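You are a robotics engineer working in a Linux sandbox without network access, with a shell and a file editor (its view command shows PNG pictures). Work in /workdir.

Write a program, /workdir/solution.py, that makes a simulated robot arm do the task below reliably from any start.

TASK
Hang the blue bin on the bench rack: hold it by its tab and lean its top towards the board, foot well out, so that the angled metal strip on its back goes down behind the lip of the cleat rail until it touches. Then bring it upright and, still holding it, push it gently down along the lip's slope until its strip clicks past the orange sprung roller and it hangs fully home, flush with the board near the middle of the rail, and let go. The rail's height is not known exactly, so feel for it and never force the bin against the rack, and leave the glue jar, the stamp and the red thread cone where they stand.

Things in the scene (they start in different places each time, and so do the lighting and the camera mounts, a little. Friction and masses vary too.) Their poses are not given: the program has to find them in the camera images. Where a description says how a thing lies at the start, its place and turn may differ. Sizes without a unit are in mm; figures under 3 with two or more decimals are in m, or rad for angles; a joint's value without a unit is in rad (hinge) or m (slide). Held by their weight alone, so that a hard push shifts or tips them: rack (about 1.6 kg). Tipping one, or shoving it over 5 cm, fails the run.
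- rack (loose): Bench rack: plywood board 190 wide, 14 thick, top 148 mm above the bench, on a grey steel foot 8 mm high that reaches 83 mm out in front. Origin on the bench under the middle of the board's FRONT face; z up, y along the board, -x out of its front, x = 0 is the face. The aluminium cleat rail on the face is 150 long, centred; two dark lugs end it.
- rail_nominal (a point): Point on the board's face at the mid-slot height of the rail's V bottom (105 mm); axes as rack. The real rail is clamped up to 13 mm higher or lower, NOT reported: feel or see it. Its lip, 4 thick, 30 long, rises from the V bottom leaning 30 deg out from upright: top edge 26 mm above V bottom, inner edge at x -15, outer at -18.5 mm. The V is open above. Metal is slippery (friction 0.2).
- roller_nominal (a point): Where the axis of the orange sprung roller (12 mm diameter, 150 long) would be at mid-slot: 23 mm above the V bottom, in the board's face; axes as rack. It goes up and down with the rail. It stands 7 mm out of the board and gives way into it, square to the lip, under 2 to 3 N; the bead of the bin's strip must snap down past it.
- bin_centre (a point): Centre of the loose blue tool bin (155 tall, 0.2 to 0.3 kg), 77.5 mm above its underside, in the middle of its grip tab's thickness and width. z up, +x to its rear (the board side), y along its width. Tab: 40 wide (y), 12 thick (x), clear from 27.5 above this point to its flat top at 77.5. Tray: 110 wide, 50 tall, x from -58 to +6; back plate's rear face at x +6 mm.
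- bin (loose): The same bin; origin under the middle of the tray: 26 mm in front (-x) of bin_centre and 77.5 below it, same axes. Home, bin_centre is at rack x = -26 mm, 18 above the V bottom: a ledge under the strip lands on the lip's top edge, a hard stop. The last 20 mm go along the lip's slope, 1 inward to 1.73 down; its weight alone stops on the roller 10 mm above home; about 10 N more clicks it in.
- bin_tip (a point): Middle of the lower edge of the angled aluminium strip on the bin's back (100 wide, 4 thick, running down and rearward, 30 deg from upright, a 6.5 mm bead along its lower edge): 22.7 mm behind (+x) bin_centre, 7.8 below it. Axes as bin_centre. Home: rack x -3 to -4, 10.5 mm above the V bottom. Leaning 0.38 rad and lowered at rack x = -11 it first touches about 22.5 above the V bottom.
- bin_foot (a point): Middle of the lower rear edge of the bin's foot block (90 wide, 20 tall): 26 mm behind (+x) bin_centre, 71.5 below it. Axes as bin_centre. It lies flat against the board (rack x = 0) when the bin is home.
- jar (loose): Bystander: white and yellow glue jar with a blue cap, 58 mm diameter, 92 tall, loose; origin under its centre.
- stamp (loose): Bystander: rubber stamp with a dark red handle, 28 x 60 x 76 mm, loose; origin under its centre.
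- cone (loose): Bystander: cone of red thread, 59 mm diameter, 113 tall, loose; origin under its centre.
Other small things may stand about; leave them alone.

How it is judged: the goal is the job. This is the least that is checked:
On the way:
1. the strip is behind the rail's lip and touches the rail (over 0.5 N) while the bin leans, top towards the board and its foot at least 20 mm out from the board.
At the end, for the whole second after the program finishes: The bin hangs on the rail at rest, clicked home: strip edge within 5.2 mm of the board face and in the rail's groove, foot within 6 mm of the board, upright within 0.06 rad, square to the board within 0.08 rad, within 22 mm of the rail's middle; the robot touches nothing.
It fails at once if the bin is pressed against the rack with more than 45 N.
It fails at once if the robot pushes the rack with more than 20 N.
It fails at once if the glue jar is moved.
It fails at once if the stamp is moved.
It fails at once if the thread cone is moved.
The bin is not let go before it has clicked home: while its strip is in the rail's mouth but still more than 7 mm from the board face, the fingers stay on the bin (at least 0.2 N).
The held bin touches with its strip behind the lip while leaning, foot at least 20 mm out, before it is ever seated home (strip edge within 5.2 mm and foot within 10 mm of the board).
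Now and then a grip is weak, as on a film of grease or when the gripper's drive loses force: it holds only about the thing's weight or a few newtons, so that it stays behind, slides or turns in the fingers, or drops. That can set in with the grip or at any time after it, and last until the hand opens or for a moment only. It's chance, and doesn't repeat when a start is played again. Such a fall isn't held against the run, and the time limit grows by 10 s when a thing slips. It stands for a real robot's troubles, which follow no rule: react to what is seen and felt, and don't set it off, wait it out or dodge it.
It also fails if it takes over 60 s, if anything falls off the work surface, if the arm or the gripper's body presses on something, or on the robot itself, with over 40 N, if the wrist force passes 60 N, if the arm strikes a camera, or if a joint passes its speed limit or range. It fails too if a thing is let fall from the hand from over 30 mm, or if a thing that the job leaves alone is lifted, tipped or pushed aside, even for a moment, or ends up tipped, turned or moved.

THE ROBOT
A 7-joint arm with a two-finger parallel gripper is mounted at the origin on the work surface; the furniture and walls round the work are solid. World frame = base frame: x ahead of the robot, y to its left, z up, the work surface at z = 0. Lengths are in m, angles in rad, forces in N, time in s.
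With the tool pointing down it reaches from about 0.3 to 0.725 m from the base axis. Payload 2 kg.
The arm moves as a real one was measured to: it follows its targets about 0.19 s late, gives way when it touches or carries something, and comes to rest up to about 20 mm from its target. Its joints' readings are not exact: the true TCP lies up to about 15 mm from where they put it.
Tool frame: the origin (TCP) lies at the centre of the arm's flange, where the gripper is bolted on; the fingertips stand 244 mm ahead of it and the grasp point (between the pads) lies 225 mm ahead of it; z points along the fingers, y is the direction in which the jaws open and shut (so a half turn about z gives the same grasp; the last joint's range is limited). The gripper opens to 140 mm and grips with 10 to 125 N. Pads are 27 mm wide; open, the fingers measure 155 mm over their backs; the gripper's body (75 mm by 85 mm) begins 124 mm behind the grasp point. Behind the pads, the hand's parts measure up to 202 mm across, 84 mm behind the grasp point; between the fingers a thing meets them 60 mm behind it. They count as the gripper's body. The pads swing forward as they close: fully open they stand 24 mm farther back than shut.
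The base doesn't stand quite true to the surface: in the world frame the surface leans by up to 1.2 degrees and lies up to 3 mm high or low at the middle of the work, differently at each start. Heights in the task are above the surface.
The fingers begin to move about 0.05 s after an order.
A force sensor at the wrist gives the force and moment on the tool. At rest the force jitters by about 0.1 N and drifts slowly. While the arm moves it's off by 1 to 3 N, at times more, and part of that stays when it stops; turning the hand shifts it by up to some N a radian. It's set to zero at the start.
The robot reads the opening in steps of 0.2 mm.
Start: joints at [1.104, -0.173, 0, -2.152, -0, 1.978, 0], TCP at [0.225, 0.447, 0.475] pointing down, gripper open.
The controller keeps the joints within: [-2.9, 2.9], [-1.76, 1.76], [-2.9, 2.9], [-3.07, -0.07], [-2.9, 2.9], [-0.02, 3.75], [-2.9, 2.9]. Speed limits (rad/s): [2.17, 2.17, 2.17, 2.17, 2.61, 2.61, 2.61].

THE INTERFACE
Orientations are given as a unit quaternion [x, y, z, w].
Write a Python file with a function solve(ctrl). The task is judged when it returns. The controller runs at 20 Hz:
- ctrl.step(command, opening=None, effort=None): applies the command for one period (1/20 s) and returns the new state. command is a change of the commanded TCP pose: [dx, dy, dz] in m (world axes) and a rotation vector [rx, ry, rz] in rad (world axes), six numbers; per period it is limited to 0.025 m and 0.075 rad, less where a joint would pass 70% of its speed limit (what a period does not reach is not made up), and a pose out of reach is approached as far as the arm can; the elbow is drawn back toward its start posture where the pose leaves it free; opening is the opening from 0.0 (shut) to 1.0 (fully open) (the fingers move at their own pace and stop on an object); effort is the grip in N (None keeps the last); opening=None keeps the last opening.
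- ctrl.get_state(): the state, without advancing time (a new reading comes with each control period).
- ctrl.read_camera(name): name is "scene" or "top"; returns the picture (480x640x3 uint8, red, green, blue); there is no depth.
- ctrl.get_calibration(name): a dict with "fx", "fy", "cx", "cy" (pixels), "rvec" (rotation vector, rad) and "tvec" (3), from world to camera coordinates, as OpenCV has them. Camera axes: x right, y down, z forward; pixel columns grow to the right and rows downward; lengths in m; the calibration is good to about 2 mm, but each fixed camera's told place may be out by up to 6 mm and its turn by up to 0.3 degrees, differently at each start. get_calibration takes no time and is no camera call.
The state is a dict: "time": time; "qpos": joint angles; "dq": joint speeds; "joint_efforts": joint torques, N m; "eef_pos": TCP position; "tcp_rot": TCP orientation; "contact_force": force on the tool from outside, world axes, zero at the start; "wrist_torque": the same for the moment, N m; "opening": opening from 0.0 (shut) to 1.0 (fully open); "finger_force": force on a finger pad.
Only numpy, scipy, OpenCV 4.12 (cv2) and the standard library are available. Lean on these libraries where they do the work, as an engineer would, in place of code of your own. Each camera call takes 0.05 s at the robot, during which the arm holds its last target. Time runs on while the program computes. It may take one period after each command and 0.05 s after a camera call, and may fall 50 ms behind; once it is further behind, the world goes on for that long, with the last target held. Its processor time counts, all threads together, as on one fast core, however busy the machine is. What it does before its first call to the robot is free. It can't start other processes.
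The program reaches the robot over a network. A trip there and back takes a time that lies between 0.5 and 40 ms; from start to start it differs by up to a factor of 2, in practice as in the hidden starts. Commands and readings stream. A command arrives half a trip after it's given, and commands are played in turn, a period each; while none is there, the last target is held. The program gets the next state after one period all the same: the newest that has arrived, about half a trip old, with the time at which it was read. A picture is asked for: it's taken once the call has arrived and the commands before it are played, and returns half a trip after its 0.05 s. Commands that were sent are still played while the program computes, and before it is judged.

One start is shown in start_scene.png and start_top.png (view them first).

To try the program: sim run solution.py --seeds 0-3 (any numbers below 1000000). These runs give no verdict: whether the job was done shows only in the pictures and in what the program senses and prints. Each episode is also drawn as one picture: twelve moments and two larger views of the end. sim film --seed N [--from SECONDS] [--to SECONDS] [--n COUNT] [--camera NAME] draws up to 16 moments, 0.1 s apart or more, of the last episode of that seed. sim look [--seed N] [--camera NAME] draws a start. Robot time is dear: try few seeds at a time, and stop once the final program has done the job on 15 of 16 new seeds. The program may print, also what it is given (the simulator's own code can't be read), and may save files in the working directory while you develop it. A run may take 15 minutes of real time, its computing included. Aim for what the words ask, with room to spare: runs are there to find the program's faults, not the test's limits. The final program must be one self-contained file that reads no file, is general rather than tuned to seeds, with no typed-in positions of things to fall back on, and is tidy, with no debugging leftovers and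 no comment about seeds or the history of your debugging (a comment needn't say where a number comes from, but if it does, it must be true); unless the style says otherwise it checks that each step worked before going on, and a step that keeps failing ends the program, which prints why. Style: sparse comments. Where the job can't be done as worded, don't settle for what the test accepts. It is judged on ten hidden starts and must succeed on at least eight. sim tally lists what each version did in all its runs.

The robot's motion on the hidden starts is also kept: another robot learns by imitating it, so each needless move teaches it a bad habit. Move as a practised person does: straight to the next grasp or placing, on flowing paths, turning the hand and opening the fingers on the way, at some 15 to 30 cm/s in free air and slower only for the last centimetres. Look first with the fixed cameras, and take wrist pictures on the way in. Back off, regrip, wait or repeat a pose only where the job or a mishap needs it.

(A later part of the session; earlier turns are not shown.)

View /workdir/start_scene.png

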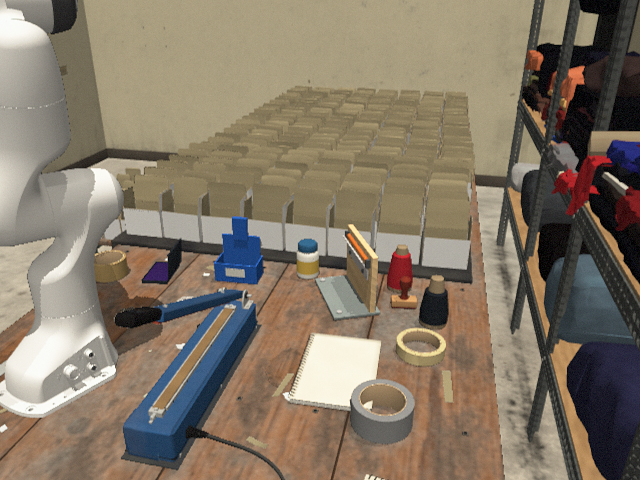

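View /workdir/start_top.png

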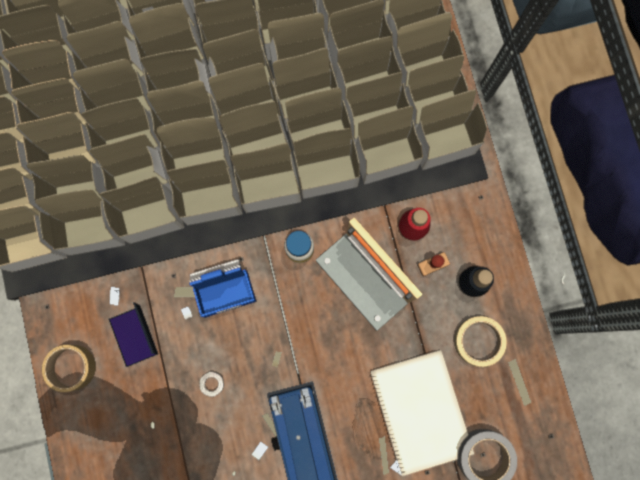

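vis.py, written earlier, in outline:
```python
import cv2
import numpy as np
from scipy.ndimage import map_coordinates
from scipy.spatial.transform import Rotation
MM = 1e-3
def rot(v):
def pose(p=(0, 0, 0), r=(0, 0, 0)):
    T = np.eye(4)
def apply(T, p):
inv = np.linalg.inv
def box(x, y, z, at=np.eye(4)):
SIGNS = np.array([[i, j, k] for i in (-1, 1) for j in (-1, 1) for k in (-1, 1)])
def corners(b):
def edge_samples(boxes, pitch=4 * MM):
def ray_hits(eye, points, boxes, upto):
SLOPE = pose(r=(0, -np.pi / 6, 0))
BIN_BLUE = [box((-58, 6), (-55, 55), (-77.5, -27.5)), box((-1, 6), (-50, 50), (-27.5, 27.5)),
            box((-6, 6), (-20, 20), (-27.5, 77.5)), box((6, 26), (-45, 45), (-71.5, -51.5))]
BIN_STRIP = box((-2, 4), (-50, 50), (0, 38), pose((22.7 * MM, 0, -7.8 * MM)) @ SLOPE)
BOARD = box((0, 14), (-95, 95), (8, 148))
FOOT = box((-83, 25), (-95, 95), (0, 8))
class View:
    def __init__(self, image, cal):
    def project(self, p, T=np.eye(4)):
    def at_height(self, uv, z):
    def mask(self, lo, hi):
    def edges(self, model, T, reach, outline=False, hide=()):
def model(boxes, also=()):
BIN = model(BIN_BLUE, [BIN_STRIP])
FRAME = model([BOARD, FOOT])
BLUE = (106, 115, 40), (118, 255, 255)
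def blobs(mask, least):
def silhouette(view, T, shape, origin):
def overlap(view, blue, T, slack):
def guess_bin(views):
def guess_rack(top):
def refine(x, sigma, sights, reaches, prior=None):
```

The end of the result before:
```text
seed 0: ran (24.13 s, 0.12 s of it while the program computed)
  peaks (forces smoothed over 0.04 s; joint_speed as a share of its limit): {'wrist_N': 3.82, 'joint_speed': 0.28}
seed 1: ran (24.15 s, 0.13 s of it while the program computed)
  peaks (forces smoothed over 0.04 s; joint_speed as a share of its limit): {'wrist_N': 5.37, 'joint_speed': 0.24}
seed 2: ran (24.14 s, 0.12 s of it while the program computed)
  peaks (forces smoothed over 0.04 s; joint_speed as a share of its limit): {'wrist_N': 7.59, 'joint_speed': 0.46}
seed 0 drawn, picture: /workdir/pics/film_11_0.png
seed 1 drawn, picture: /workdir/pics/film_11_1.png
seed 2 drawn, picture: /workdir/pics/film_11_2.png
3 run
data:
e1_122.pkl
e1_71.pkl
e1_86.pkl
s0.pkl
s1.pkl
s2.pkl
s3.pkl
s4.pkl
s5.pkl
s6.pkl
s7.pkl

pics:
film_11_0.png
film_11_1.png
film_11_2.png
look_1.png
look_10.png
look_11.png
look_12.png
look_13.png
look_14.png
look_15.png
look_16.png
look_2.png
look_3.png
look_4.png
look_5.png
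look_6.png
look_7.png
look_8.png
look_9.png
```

View /workdir/pics/film_11_1.png

```bash
cd /workdir; cat > t3.py <<'E'
from vis import *
import pickle
np.set_printoptions(precision=1,suppress=True,linewidth=170)
rows=[]
for f in (86,71,122):
    L=pickle.load(open(f'data/e1_{f}.pkl','rb'))
    sh={t:(s,d) for t,s,d in L['shots']}
    r=[cv2.resize(sh[t][1]['scene'][0][130:300,170:320,::-1],None,fx=3,fy=3,interpolation=cv2.INTER_CUBIC) for t in ('above','around')]
    r.append(cv2.resize(sh['hover'][1]['scene'][0][140:310,270:420,::-1],None,fx=3,fy=3,interpolation=cv2.INTER_CUBIC))
    rows.append(np.hstack(r))
cv2.imwrite('z1.png',np.vstack(rows))
rows=[]
for f in (86,71,122):
    L=pickle.load(open(f'data/e1_{f}.pkl','rb'))
    sh={t:(s,d) for t,s,d in L['shots']}
    rows.append(np.hstack([cv2.resize(sh[t][1]['top'][0][140:380,130:460,::-1],None,fx=1.5,fy=1.5,interpolation=cv2.INTER_CUBIC) for t in ('above','lifted','hover')]))
cv2.imwrite('z2.png',np.vstack(rows))
L=pickle.load(open(f'data/e1_71.pkl','rb'))
for k,(T,s) in enumerate(L['steps']):
    if k%3==0 or k>400:
        R=Rotation.from_quat(s['tcp_rot']).as_matrix()
        print(k,round(s['time'],2),T[:3,3]*1e3,(s['eef_pos']-T[:3,3])*1e3,Rotation.from_matrix(R@T[:3,:3].T).as_rotvec()*1e3,s['contact_force'],round(s['opening']*140,1),round(s['finger_force'],1))
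print(s['qpos'].tolist())
E
python3 t3.py
```

View /workdir/z1.png

View /workdir/z2.png

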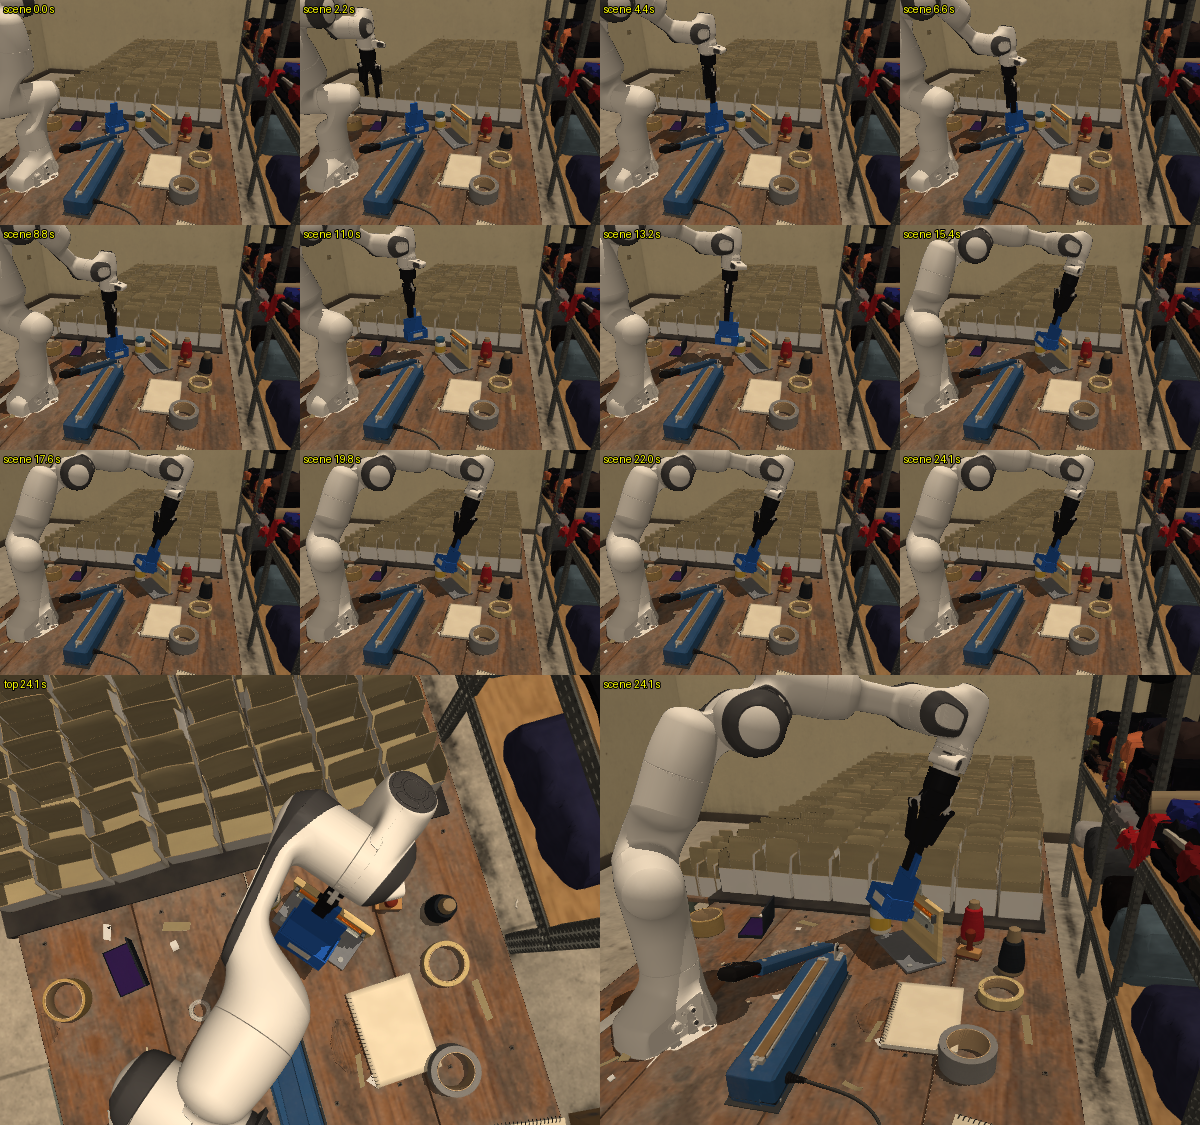

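```text
0 0.28 [225.3 446.3 473.2] [-0.2  0.4  0.1] [ 0.  -0.   1.4] [ 0. -0.  0.] 140.0 0.0
3 0.43 [227.9 440.1 472.5] [-2.8  6.6  0.7] [-0.   0.1 21.7] [-0.1  0.2 -0.3] 105.1 0.0
6 0.58 [233.3 427.2 471.1] [-6.6 18.   0.7] [-2.3  2.2 60.2] [-0.2  0.9  0.2] 67.7 0.0
9 0.73 [241.3 408.3 469. ] [-8.1 30.2 -1.1] [-8.4  8.3 94.1] [-0.8  1.2 -0.9] 62.9 0.0
12 0.88 [251.4 384.3 466.3] [-8.4 39.2 -1.6] [-12.7  15.3 118. ] [-0.5  1.1 -0.2] 62.9 0.0
15 1.03 [263.4 355.8 463.2] [-8.9 45.2 -0.2] [-12.8  22.7 136.5] [-0.6  0.1  0.9] 62.9 0.0
18 1.18 [276.9 323.8 459.6] [-9.7 49.2  1.6] [-11.6  28.4 151.8] [-1.2  0.5 -0.1] 62.9 0.0
21 1.33 [291.6 288.8 455.8] [-10.3  51.8   2.8] [-10.8  29.9 164.5] [-0.   0.2  0.7] 62.9 0.0
24 1.48 [307.2 251.8 451.7] [-10.8  53.3   3.4] [ -9.5  30.5 174.2] [-0.4  0.5  0.7] 62.9 0.0
27 1.63 [323.3 213.5 447.4] [-11.2  53.5   3.8] [ -7.4  30.7 180.7] [-1.5  0.9 -0.4] 62.9 0.0
30 1.78 [339.7 174.7 443.1] [-11.8  52.7   4. ] [ -4.4  30.  184. ] [-1.8  0.5  0.4] 62.9 0.0
33 1.93 [355.9 136.1 438.9] [-12.4  51.    4.2] [ -0.5  28.5 184.1] [-0.3  0.5 -0.3] 62.9 0.0
36 2.08 [371.7  98.6 434.7] [-13.1  48.6   4.2] [  3.6  26.  180.8] [-0.8  1.  -0.1] 62.9 0.0
39 2.23 [386.8  62.9 430.7] [-14.4  45.3   4.6] [  8.6  21.7 174.4] [-0.1  0.4 -0.5] 62.9 0.0
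42 2.38 [400.7  29.8 427.1] [-17.3  41.    6.2] [ 15.6  13.3 164.8] [-1.6  0.6  0.6] 62.9 0.0
45 2.53 [413.2   0.  423.8] [-20.8  36.6   4.9] [ 21.6   5.7 152.1] [-2.4  0.8  0.1] 62.9 0.0
48 2.68 [424.  -25.6 421. ] [-22.4  32.3   2.6] [ 23.3   2.1 136.3] [-2.3 -0.3  0.3] 62.9 0.0
51 2.83 [432.7 -46.3 418.7] [-21.   27.    1.8] [ 18.5  -0.1 118. ] [-2.2  0.4  0.2] 62.9 0.0
54 2.98 [439.1 -61.3 417. ] [-17.8  20.5   1.1] [ 9.9  0.  96.8] [-2.7  0.3 -0.3] 62.9 0.0
57 3.13 [442.6 -69.8 416.1] [-13.9  12.7  -0.1] [ 0.7  2.1 72.3] [-2.6  0.4  0.5] 62.9 0.0
60 3.28 [443.3 -71.5 415.9] [-9.4  3.6 -1.7] [-1.4  4.6 43.9] [-2.1  0.6 -0.2] 62.9 0.0
63 3.43 [443.3 -71.5 415.9] [-7.  -1.1 -2.7] [-0.7  6.8 28.6] [-2.5  0.5  0.1] 62.9 0.0
66 3.58 [443.3 -71.5 415.9] [-6.3 -0.9 -2.7] [-1.1  7.3 24.7] [-2.4  1.  -0.3] 62.9 0.0
69 3.73 [443.3 -71.5 415.9] [-6.2  0.1 -2.3] [-1.8  6.9 22.9] [-2.5  1.  -0.2] 62.9 0.0
72 3.88 [443.3 -71.5 415.9] [-6.2  0.4 -1.9] [-2.5  6.6 19.9] [-2.3  1.1 -0.3] 62.9 0.0
75 4.03 [445.  -71.6 416.4] [-7.8  0.6 -2.3] [-3.9  8.5 21.4] [-2.6  1.  -0.2] 62.9 0.0
78 4.18 [449.1 -71.9 417.6] [-11.4   1.   -3.3] [-4.8 11.2 29.2] [-2.7  0.9 -0.3] 62.9 0.0
81 4.33 [449.6 -71.9 417.8] [-9.2  0.6 -2.3] [-3.   7.3 23.8] [-2.8  0.9  0.2] 62.9 0.0
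84 4.48 [449.6 -71.9 417.8] [-7.2  0.4 -1.9] [-3.4  6.7 19.7] [-2.7  0.6 -0.1] 62.9 0.0
87 4.63 [449.6 -71.9 417.8] [-6.5  0.5 -2.2] [-4.1  7.6 17.1] [-2.5  0.8 -0.2] 62.9 0.0
90 4.78 [449.6 -71.9 417.8] [-6.5  0.6 -2.3] [-4.7  8.1 14.7] [-2.7  0.8 -0.3] 62.9 0.0
93 4.93 [449.7 -72.  418.1] [-6.7  0.8 -2.4] [-6.2  8.8 10.6] [-2.8  0.7 -0. ] 62.9 0.0
96 5.08 [449.8 -72.  418.2] [-6.7  1.  -2.3] [-6.4  8.5  7.6] [-2.8  0.9  0. ] 62.9 0.0
99 5.23 [449.8 -72.  418.2] [-6.6  1.2 -2.1] [-6.5  8.1  5.7] [-2.6  1.   0.3] 62.9 0.0
102 5.38 [449.8 -72.  418.2] [-6.6  1.3 -2.1] [-6.9  8.1  4. ] [-2.7  0.9  0.4] 62.9 0.0
105 5.53 [449.8 -72.  418.2] [-6.6  1.4 -2.1] [-7.2  8.2  2.3] [-2.5  0.8  0.5] 62.9 0.0
108 5.78 [449.2 -72.  412.9] [-5.9  1.4  3.1] [-7.5  7.5 -1. ] [-2.7  0.8  0.3] 62.9 0.0
111 5.93 [447.7 -71.9 400. ] [-3.5  1.2 14.4] [-7.5  5.2 -5.6] [-3.   1.   0.5] 62.9 0.0
114 6.08 [445.8 -71.7 384.2] [ 0.2  0.9 22.7] [ -8.5   3.3 -10.8] [-1.8  0.5  1.3] 62.9 0.0
117 6.23 [444.1 -71.6 369.8] [ 1.7  1.1 21.6] [ -9.7   5.3 -14.8] [-2.6  1.4  0.3] 62.9 0.0
120 6.38 [443.2 -71.5 361.5] [ 1.4  1.4 13.3] [-10.7   9.7 -14.9] [-2.9  0.9 -0.3] 62.9 0.0
123 6.53 [443.1 -71.5 360.9] [0.3 1.5 2.7] [-11.5  14.1 -13. ] [-2.4  0.9 -0.6] 62.9 0.0
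126 6.68 [443.1 -71.5 360.9] [ 0.2  1.4 -0.4] [-11.7  15.4 -12.4] [-2.3  0.9 -0.2] 62.9 0.0
129 6.83 [443.1 -71.5 360.9] [ 0.3  1.4 -0.2] [-11.7  14.2 -12.3] [-2.3  1.   0.2] 62.9 0.0
132 6.98 [443.1 -71.6 360.9] [ 0.3  1.4 -0.1] [-12.5  15.  -13.3] [-2.2  1.   0.1] 62.9 0.0
135 7.13 [442.9 -72.5 361. ] [ 0.6  2.3 -0.1] [-18.9  22.8 -20.3] [-2.6  1.1  0.5] 62.9 0.0
138 7.28 [442.8 -72.9 361. ] [1.2 2.  0.4] [-15.4  19.6 -17.6] [-2.5  0.5  0.1] 62.9 0.0
141 7.43 [442.8 -72.9 361. ] [1.4 1.1 0.6] [-11.6  15.5 -13.7] [-2.6  0.6  0.3] 62.9 0.0
144 7.58 [442.8 -72.9 361. ] [1.3 0.9 0.5] [-11.   14.8 -12.7] [-2.9  0.6  0.2] 62.9 0.0
147 7.73 [442.8 -72.9 361. ] [1.3 1.1 0.5] [-11.   14.7 -12.3] [-2.7  0.8  0.3] 62.9 0.0
150 7.88 [442.3 -72.7 360.7] [1.9 1.1 0.8] [-10.6  15.  -12.2] [-2.7  0.6  0.3] 62.9 0.0
153 8.03 [441.7 -72.6 360.4] [2.2 1.  0.9] [-10.5  15.2 -12.2] [-2.5  0.5  0.4] 62.9 0.0
156 8.18 [441.7 -72.6 360.4] [1.9 1.1 0.3] [-10.8  15.4 -12.2] [-2.3  0.7  0.4] 62.9 0.0
159 8.33 [441.7 -72.6 360.4] [1.7 1.1 0.1] [-10.8  15.5 -12.2] [-2.5  0.7  0.4] 62.9 0.0
162 8.48 [441.7 -72.6 360.4] [1.7 1.1 0.1] [-10.8  15.4 -12.2] [-2.5  0.7  0.3] 62.9 0.0
165 8.74 [441.7 -72.6 360.4] [1.7 1.1 0.1] [-10.8  15.3 -12.2] [-2.5  0.7  0.3] 53.1 0.0
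168 8.89 [441.7 -72.6 360.4] [1.7 1.  0.1] [-10.6  15.1 -12.4] [-3.2 -0.3  0.6] 15.7 0.1
171 9.04 [441.7 -72.6 360.4] [1.7 0.8 0.1] [ -9.2  12.6 -12.7] [-2.6  0.4  0.1] 10.7 59.2
174 9.19 [441.7 -72.6 360.4] [1.7 0.9 0.1] [ -9.7  12.7 -12.5] [-2.2  0.6  0. ] 10.7 59.2
177 9.34 [441.7 -72.6 360.4] [1.7 1.  0.1] [-10.2  12.7 -12.3] [-2.4  0.7 -0.1] 10.7 59.3
180 9.49 [441.7 -72.6 360.4] [1.7 1.  0.1] [-10.4  12.7 -12.3] [-2.3  0.8 -0.1] 10.7 59.3
183 9.64 [441.7 -72.6 360.4] [1.7 1.  0.1] [-10.5  12.8 -12.4] [-2.1  0.7 -0.1] 10.7 59.3
186 9.79 [441.7 -72.6 360.4] [1.7 1.  0.1] [-10.5  12.8 -12.4] [-2.2  0.7 -0.1] 10.7 59.3
189 10.04 [441.8 -72.6 363.7] [ 1.6  1.  -3.3] [-10.2  12.3 -12. ] [-2.1  0.5 -0.2] 10.7 59.3
192 10.19 [442.  -72.4 379.2] [  1.4   0.9 -18.7] [ -9.1  10.4 -10.4] [-2.2  1.  -1.1] 10.7 59.2
195 10.34 [442.4 -72.2 402.8] [  1.2   0.8 -39.5] [-7.7  4.7 -7.6] [-2.1  0.5 -3.6] 10.7 59.1
198 10.49 [442.8 -71.9 429.6] [  1.8   0.4 -50.5] [-4.9  3.9 -4.7] [-2.1  0.6 -3.5] 10.7 59.1
201 10.64 [443.2 -71.7 454.8] [  2.5   0.  -48. ] [-2.7 -0.1 -1.8] [-2.4  0.3 -2.8] 10.7 59.1
204 10.79 [443.5 -71.5 473.6] [  1.9  -0.1 -37.6] [-1.5 -5.6  0.5] [-2.6  1.4 -1.6] 10.7 59.1
207 10.94 [443.7 -71.4 480.9] [  1.    0.1 -22.2] [-1.5 -8.9  1.5] [-2.4  1.3 -0.9] 10.7 59.1
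210 11.09 [443.7 -71.4 480.9] [  0.8   0.2 -10.8] [ -2.2 -10.4   1.7] [-2.8  0.6 -1.3] 10.7 59.1
213 11.24 [443.7 -71.4 480.9] [ 0.7  0.3 -9.7] [-2.3 -8.8  1.7] [-2.8  0.8 -2.5] 10.7 59.1
216 11.39 [443.7 -71.4 480.9] [ 0.6  0.3 -9.8] [-2.4 -7.3  1.6] [-2.2  0.6 -2.4] 10.7 59.1
219 11.54 [443.7 -71.4 480.9] [ 0.5  0.3 -9.8] [-2.6 -7.2  1.5] [-2.4  0.6 -2.5] 10.7 59.1
222 11.79 [443.7 -71.6 480.9] [ 0.5  0.5 -9.8] [-3.  -7.4  2.6] [-2.4  0.4 -2.6] 10.7 59.1
225 11.94 [444.8 -75.1 480.5] [-0.6  3.8 -9.5] [ -2.3 -11.8  21. ] [-2.3  0.5 -2.3] 10.7 59.1
228 12.09 [447.  -82.5 479.9] [-3.5  8.7 -9. ] [ -0.2 -19.6  54.8] [-2.   1.  -2.3] 10.7 59.1
231 12.24 [450.2 -93.1 479. ] [-7.8 13.2 -8.2] [  3.  -28.8  88.1] [-2.8  1.4 -1.8] 10.7 59.1
234 12.39 [ 454.3 -106.7  477.8] [-11.2  17.8  -6.9] [  6.8 -37.7 111.4] [-2.3  0.9 -2.2] 10.7 59.0
237 12.54 [ 459.2 -122.9  476.4] [-13.1  22.3  -6.2] [ 11.1 -45.  129.8] [-3.   1.4 -1.8] 10.7 59.0
240 12.69 [ 464.7 -141.   474.8] [-14.   26.2  -6. ] [ 15.7 -51.  144.7] [-3.   1.7 -1.7] 10.7 59.0
243 12.84 [ 470.7 -160.8  473.1] [-14.8  28.9  -5.9] [ 17.7 -55.5 156.6] [-2.2  1.9 -1.8] 10.7 59.0
246 12.99 [ 477.  -181.7  471.3] [-15.6  30.4  -5.7] [ 17.9 -58.7 165.4] [-2.1  0.8 -1.8] 10.7 59.0
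249 13.14 [ 483.5 -203.4  469.4] [-16.1  31.5  -5.4] [ 17.7 -61.2 171.1] [-2.6  2.7 -1.3] 10.7 59.0
252 13.29 [ 490.2 -225.4  467.5] [-16.4  32.1  -5.2] [ 17.2 -62.7 173.8] [-2.1  2.5 -1.9] 10.7 59.0
255 13.44 [ 496.8 -247.2  465.6] [-16.5  32.1  -5.1] [ 14.5 -62.2 174.2] [-3.   1.8 -2.3] 10.7 59.0
258 13.59 [ 503.2 -268.5  463.7] [-16.4  31.4  -5.1] [  9.1 -58.9 172.3] [-2.5  1.6 -2.2] 10.7 59.1
261 13.74 [ 509.3 -288.7  462. ] [-16.   30.   -5.1] [  1.3 -52.7 168.4] [-1.6  2.1 -1.4] 10.7 59.1
264 13.89 [ 515.  -307.4  460.3] [-15.5  27.9  -5.3] [ -7.5 -44.4 162. ] [-2.2  1.7 -2. ] 10.7 59.1
267 14.04 [ 520.1 -324.3  458.9] [-14.4  25.6  -5.6] [-10.4 -38.7 150.1] [-1.6  2.2 -1.3] 10.7 59.1
270 14.19 [ 524.4 -338.8  457.6] [-13.   22.7  -6. ] [-11.2 -33.5 134.6] [-0.8  2.3 -0.8] 10.7 59.1
273 14.34 [ 528.  -350.5  456.6] [-11.3  19.2  -6.5] [-12.  -27.7 116. ] [-2.   2.5 -1.3] 10.7 59.1
276 14.49 [ 530.5 -359.   455.8] [-9.3 14.9 -7.1] [-13.  -21.1  94.5] [-1.6  3.1 -1.9] 10.7 59.1
279 14.64 [ 532.  -363.8  455.4] [-6.9  9.9 -7.8] [-14.5 -13.7  70. ] [-1.4  3.  -1.3] 10.7 59.1
282 14.79 [ 532.3 -364.7  455.3] [-4.5  4.2 -8.5] [-16.8  -5.8  43.6] [-1.   2.3 -1.8] 10.7 59.1
285 14.94 [ 532.3 -364.7  455.3] [-3.   1.  -8.9] [-18.9  -1.3  31.4] [-1.8  2.9 -1.9] 10.7 59.1
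288 15.09 [ 532.3 -364.7  455.3] [-2.3  0.5 -8.6] [-19.2  -0.4  28. ] [-1.5  2.5 -1.5] 10.7 59.1
291 15.24 [ 532.3 -364.7  455.3] [-1.8  0.9 -8.1] [-17.9  -1.4  26.7] [-1.3  2.9 -1.9] 10.7 59.1
294 15.39 [ 532.3 -364.7  455.3] [-1.6  1.  -8. ] [-16.1  -2.8  25.6] [-1.4  2.6 -1.8] 10.7 59.1
297 15.54 [ 532.7 -365.   457.4] [ -2.    1.2 -10.2] [-18.3  -4.9  31.2] [-1.3  2.6 -2. ] 10.7 59.1
300 15.69 [ 533.8 -365.6  462.8] [ -3.2   1.8 -14.3] [-25.8  -4.3  42.8] [-1.4  2.8 -2.6] 10.7 59.1
303 15.84 [ 533.9 -365.7  463.4] [ -3.    1.7 -10.4] [-23.3   0.4  33.7] [-1.6  2.6 -1.9] 10.7 59.1
306 15.99 [ 533.9 -365.7  463.4] [-2.5  1.2 -7.1] [-22.5  -0.3  28.8] [-1.6  2.5 -1.6] 10.7 59.1
309 16.14 [ 533.9 -365.7  463.4] [-2.1  0.9 -7. ] [-21.1  -0.8  27.1] [-1.7  2.5 -1.8] 10.7 59.1
312 16.29 [ 533.9 -365.7  463.3] [-1.8  0.8 -7.8] [-19.6  -0.8  26.5] [-1.6  2.8 -1.6] 10.7 59.1
315 16.44 [ 534.1 -365.6  463. ] [-1.7  0.6 -7.9] [-21.    0.2  26.7] [-1.6  2.6 -1.6] 10.7 59.1
318 16.59 [ 534.1 -365.5  462.9] [-1.7  0.7 -7.8] [-20.6  -0.2  26.5] [-1.6  2.7 -1.6] 10.7 59.1
321 16.74 [ 534.1 -365.5  462.9] [-1.6  0.7 -7.9] [-19.1  -1.1  26.1] [-1.6  2.8 -1.4] 10.7 59.1
324 16.89 [ 534.1 -365.5  462.9] [-1.6  0.8 -8. ] [-17.9  -1.9  25.6] [-1.5  2.8 -1.6] 10.7 59.1
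327 17.04 [ 534.1 -365.5  462.9] [-1.5  0.8 -8. ] [-16.9  -2.6  25.1] [-1.8  2.5 -1.6] 10.7 59.1
330 17.29 [ 534.1 -365.5  461.4] [-1.5  0.8 -6.5] [-15.6  -3.4  24.6] [-1.6  2.6 -1.6] 10.7 59.1
333 17.44 [ 534.1 -365.5  459.9] [-1.4  0.8 -5.5] [-14.4  -3.2  24.3] [-1.5  2.7 -1.5] 10.7 59.1
336 17.59 [ 534.1 -365.5  458.4] [-1.2  0.7 -5.2] [-12.7  -2.3  24. ] [-1.4  3.  -1.6] 10.7 59.1
339 17.74 [ 534.1 -365.5  456.9] [-1.   0.5 -5. ] [-10.7  -1.1  23.7] [-1.4  3.3 -1.7] 10.7 59.1
342 17.89 [ 534.1 -365.5  455.4] [-0.8  0.4 -4.7] [-8.9 -0.  23.3] [-1.3  3.1 -1.3] 10.7 59.1
345 18.04 [ 534.1 -365.5  453.9] [-0.6  0.3 -4.4] [-7.3  0.9 23.1] [-1.5  3.1 -1.6] 10.7 59.1
348 18.19 [ 534.1 -365.5  452.9] [-0.4  0.2 -4.5] [-5.7  1.9 22.8] [-1.2  2.6 -1.2] 10.7 59.1
351 18.34 [ 534.1 -365.5  452.9] [-0.3  0.1 -5.5] [-4.2  2.8 22.5] [-1.1  2.6 -1.4] 10.7 59.1
354 18.49 [ 534.1 -365.5  452.9] [-0.2  0.1 -5.8] [-3.4  2.8 22.3] [-1.5  2.6 -1.4] 10.7 59.1
357 18.64 [ 534.1 -365.5  453.9] [-0.2  0.1 -6.8] [-2.8  2.4 22.1] [-1.3  2.5 -1.3] 10.7 59.1
360 18.79 [ 534.1 -365.5  455.4] [-0.2  0.1 -8.3] [-2.3  2.1 21.8] [-1.4  2.4 -1.5] 10.7 59.1
363 18.94 [ 534.1 -365.5  456.9] [-0.2  0.1 -9.8] [-1.9  1.8 21.7] [-1.3  2.3 -1.4] 10.7 59.1
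366 19.09 [ 534.1 -365.5  458.4] [ -0.2   0.2 -11.3] [-1.5  1.4 21.5] [-1.3  2.2 -1.7] 10.7 59.1
369 19.24 [ 534.1 -365.5  459.9] [  0.1   0.  -12. ] [-2.2 -0.3 21.3] [-1.2  2.6 -1.4] 10.7 59.1
372 19.39 [ 534.1 -365.5  461.4] [  0.4  -0.2 -12.2] [-3.6 -3.  21.1] [-0.9  2.4 -1.9] 10.7 59.1
375 19.54 [ 534.1 -365.5  462.9] [  0.8  -0.4 -12.3] [-5.1 -5.8 20.9] [-1.3  2.1 -1.9] 10.7 59.1
378 19.69 [ 534.1 -365.5  462.9] [  1.   -0.5 -11. ] [-5.8 -7.4 20.7] [-1.6  2.4 -1.4] 10.7 59.1
381 19.84 [ 534.1 -365.5  462.9] [  1.   -0.5 -10.4] [-5.8 -8.  20.6] [-1.5  2.3 -1.8] 10.7 59.1
384 19.99 [ 533.7 -365.2  462.9] [  1.4  -0.8 -10.3] [-5.4 -8.2 20.5] [-1.5  2.4 -1.9] 10.7 59.1
387 20.14 [ 532.5 -364.3  462.9] [  2.6  -1.7 -10.3] [-5.2 -8.3 20.3] [-1.7  2.4 -1.9] 10.7 59.1
390 20.29 [ 531.3 -363.5  462.9] [  3.9  -2.5 -10.3] [-4.9 -8.5 20.2] [-1.6  2.5 -2. ] 10.7 59.1
393 20.44 [ 530.1 -362.6  462.9] [  5.1  -3.4 -10.4] [-4.7 -8.6 20. ] [-1.4  2.5 -2. ] 10.7 59.1
396 20.59 [ 528.9 -361.7  462.9] [  6.3  -4.3 -10.4] [-4.5 -8.7 19.9] [-1.5  2.3 -1.8] 10.7 59.1
399 20.74 [ 527.7 -360.8  462.9] [  7.5  -5.2 -10.4] [-4.3 -8.8 19.8] [-1.5  2.4 -1.8] 10.7 59.1
401 20.84 [ 526.9 -360.2  462.9] [  8.3  -5.8 -10.4] [-4.2 -8.9 19.7] [-1.6  2.3 -1.8] 10.7 59.1
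402 20.89 [ 526.5 -359.9  462.9] [  8.7  -6.1 -10.4] [-4.2 -9.  19.7] [-1.6  2.3 -1.9] 10.7 59.1
403 20.94 [ 526.1 -359.6  462.9] [  9.1  -6.4 -10.4] [-4.1 -9.  19.6] [-1.5  2.3 -2. ] 10.7 59.1
404 20.99 [ 526.1 -359.6  462.9] [  9.1  -6.4 -10.4] [-4.  -9.  19.6] [-1.3  2.3 -2. ] 10.7 59.1
405 21.04 [ 526.1 -359.6  462.9] [  9.   -6.3 -10.4] [-3.9 -8.9 19.6] [-1.7  2.2 -1.8] 10.7 59.1
406 21.09 [ 526.1 -359.6  462.9] [  8.9  -6.2 -10.4] [-3.6 -8.7 19.5] [-1.4  2.2 -1.9] 10.7 59.1
407 21.14 [ 526.1 -359.6  462.9] [  8.8  -6.1 -10.4] [-3.5 -8.6 19.5] [-1.5  2.1 -2. ] 10.7 59.1
408 21.19 [ 526.1 -359.6  462.9] [  8.7  -6.  -10.4] [-3.3 -8.5 19.4] [-1.3  2.3 -1.9] 10.7 59.1
409 21.24 [ 526.1 -359.6  462.9] [  8.6  -6.  -10.3] [-3.3 -8.5 19.5] [-1.1  2.2 -1.8] 10.7 59.1
410 21.29 [ 526.1 -359.6  462.9] [  8.5  -5.9 -10.3] [-3.2 -8.5 19.4] [-1.2  2.4 -1.8] 10.7 59.1
411 21.34 [ 526.1 -359.6  462.9] [  8.5  -5.9 -10.2] [-3.2 -8.5 19.4] [-1.4  2.4 -2. ] 10.7 59.1
412 21.39 [ 526.5 -359.9  462.9] [  8.   -5.6 -10.2] [-3.1 -8.5 19.4] [-1.4  2.3 -1.8] 10.7 59.1
413 21.44 [ 526.9 -360.2  462.9] [  7.6  -5.3 -10.2] [-3.  -8.6 19.4] [-1.5  2.4 -1.9] 10.7 59.1
414 21.49 [ 527.3 -360.5  462.9] [  7.2  -5.  -10.2] [-3.  -8.6 19.4] [-1.5  2.4 -2. ] 10.7 59.1
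415 21.54 [ 527.7 -360.8  462.9] [  6.8  -4.7 -10.2] [-2.9 -8.6 19.3] [-1.3  2.4 -1.8] 10.7 59.1
416 21.59 [ 528.1 -361.1  462.9] [  6.4  -4.4 -10.2] [-2.9 -8.6 19.3] [-1.2  2.4 -1.8] 10.7 59.1
417 21.64 [ 528.5 -361.4  462.9] [  6.   -4.1 -10.2] [-2.9 -8.7 19.3] [-1.2  2.5 -1.7] 10.7 59.1
418 21.69 [ 528.9 -361.7  462.9] [  5.6  -3.8 -10.2] [-2.8 -8.7 19.3] [-1.4  2.6 -1.7] 10.7 59.1
419 21.74 [ 529.3 -362.   462.9] [  5.2  -3.5 -10.2] [-2.8 -8.7 19.3] [-1.6  2.3 -1.9] 10.7 59.1
420 21.79 [ 529.7 -362.3  462.9] [  4.8  -3.2 -10.2] [-2.7 -8.7 19.3] [-1.2  2.6 -1.8] 10.7 59.1
421 21.84 [ 530.1 -362.6  462.9] [  4.4  -2.9 -10.2] [-2.7 -8.8 19.3] [-1.5  2.5 -1.8] 10.7 59.1
422 21.89 [ 530.5 -362.9  462.9] [  4.   -2.6 -10.2] [-2.6 -8.8 19.3] [-1.3  2.3 -1.9] 10.7 59.1
423 21.94 [ 530.9 -363.2  462.9] [  3.6  -2.3 -10.2] [-2.6 -8.8 19.3] [-1.3  2.2 -1.7] 10.7 59.1
424 21.99 [ 531.3 -363.5  462.9] [  3.2  -2.  -10.2] [-2.6 -8.9 19.3] [-1.3  2.3 -1.7] 10.7 59.1
425 22.04 [ 531.7 -363.8  462.9] [  2.8  -1.7 -10.2] [-2.5 -8.9 19.3] [-1.2  2.5 -1.8] 10.7 59.1
426 22.09 [ 532.1 -364.1  462.9] [  2.4  -1.4 -10.2] [-2.5 -8.9 19.3] [-1.4  2.4 -1.8] 10.7 59.1
427 22.14 [ 532.5 -364.3  462.9] [  2.   -1.1 -10.2] [-2.4 -9.  19.3] [-1.2  2.5 -1.9] 10.7 59.1
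428 22.19 [ 532.9 -364.6  462.9] [  1.6  -0.8 -10.2] [-2.4 -9.  19.3] [-1.2  2.4 -1.8] 10.7 59.1
429 22.24 [ 533.3 -364.9  462.9] [  1.2  -0.5 -10.2] [-2.4 -9.  19.3] [-1.3  2.3 -1.8] 10.7 59.1
430 22.29 [ 533.7 -365.2  462.9] [  0.8  -0.2 -10.2] [-2.3 -9.  19.3] [-1.2  2.3 -1.7] 10.7 59.1
431 22.34 [ 534.1 -365.5  462.9] [  0.4   0.1 -10.2] [-2.3 -9.  19.3] [-1.2  2.4 -1.7] 10.7 59.1
432 22.39 [ 534.1 -365.5  462.9] [  0.4   0.1 -10.2] [-2.3 -9.1 19.3] [-1.2  2.3 -1.8] 10.7 59.1
433 22.44 [ 534.1 -365.5  462.9] [  0.4   0.1 -10.1] [-2.3 -9.2 19.3] [-1.2  2.4 -1.7] 10.7 59.1
434 22.49 [ 534.1 -365.5  462.9] [  0.4   0.1 -10.1] [-2.3 -9.3 19.3] [-1.3  2.4 -1.5] 10.7 59.1
435 22.54 [ 534.1 -365.5  462.9] [  0.4   0.1 -10. ] [-2.4 -9.5 19.3] [-1.3  2.6 -1.6] 10.7 59.1
436 22.59 [ 534.1 -365.5  462.9] [ 0.5  0.  -9.9] [-2.5 -9.6 19.3] [-1.3  2.5 -1.4] 10.7 59.1
437 22.64 [ 534.1 -365.5  462.9] [ 0.5  0.  -9.9] [-2.5 -9.7 19.3] [-1.5  2.4 -1.6] 10.7 59.1
438 22.69 [ 534.1 -365.5  462.9] [ 0.5  0.  -9.8] [-2.5 -9.8 19.3] [-1.3  2.4 -1.5] 10.7 59.1
439 22.74 [ 534.1 -365.5  462.9] [ 0.5  0.  -9.8] [-2.5 -9.9 19.3] [-1.4  2.3 -1.7] 10.7 59.1
[-0.5882700834025902, 0.44704208440555754, -0.021695133057758127, -1.3300511571992957, 0.03481971876785447, 1.410712695716449, 1.5955542322162608]
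```

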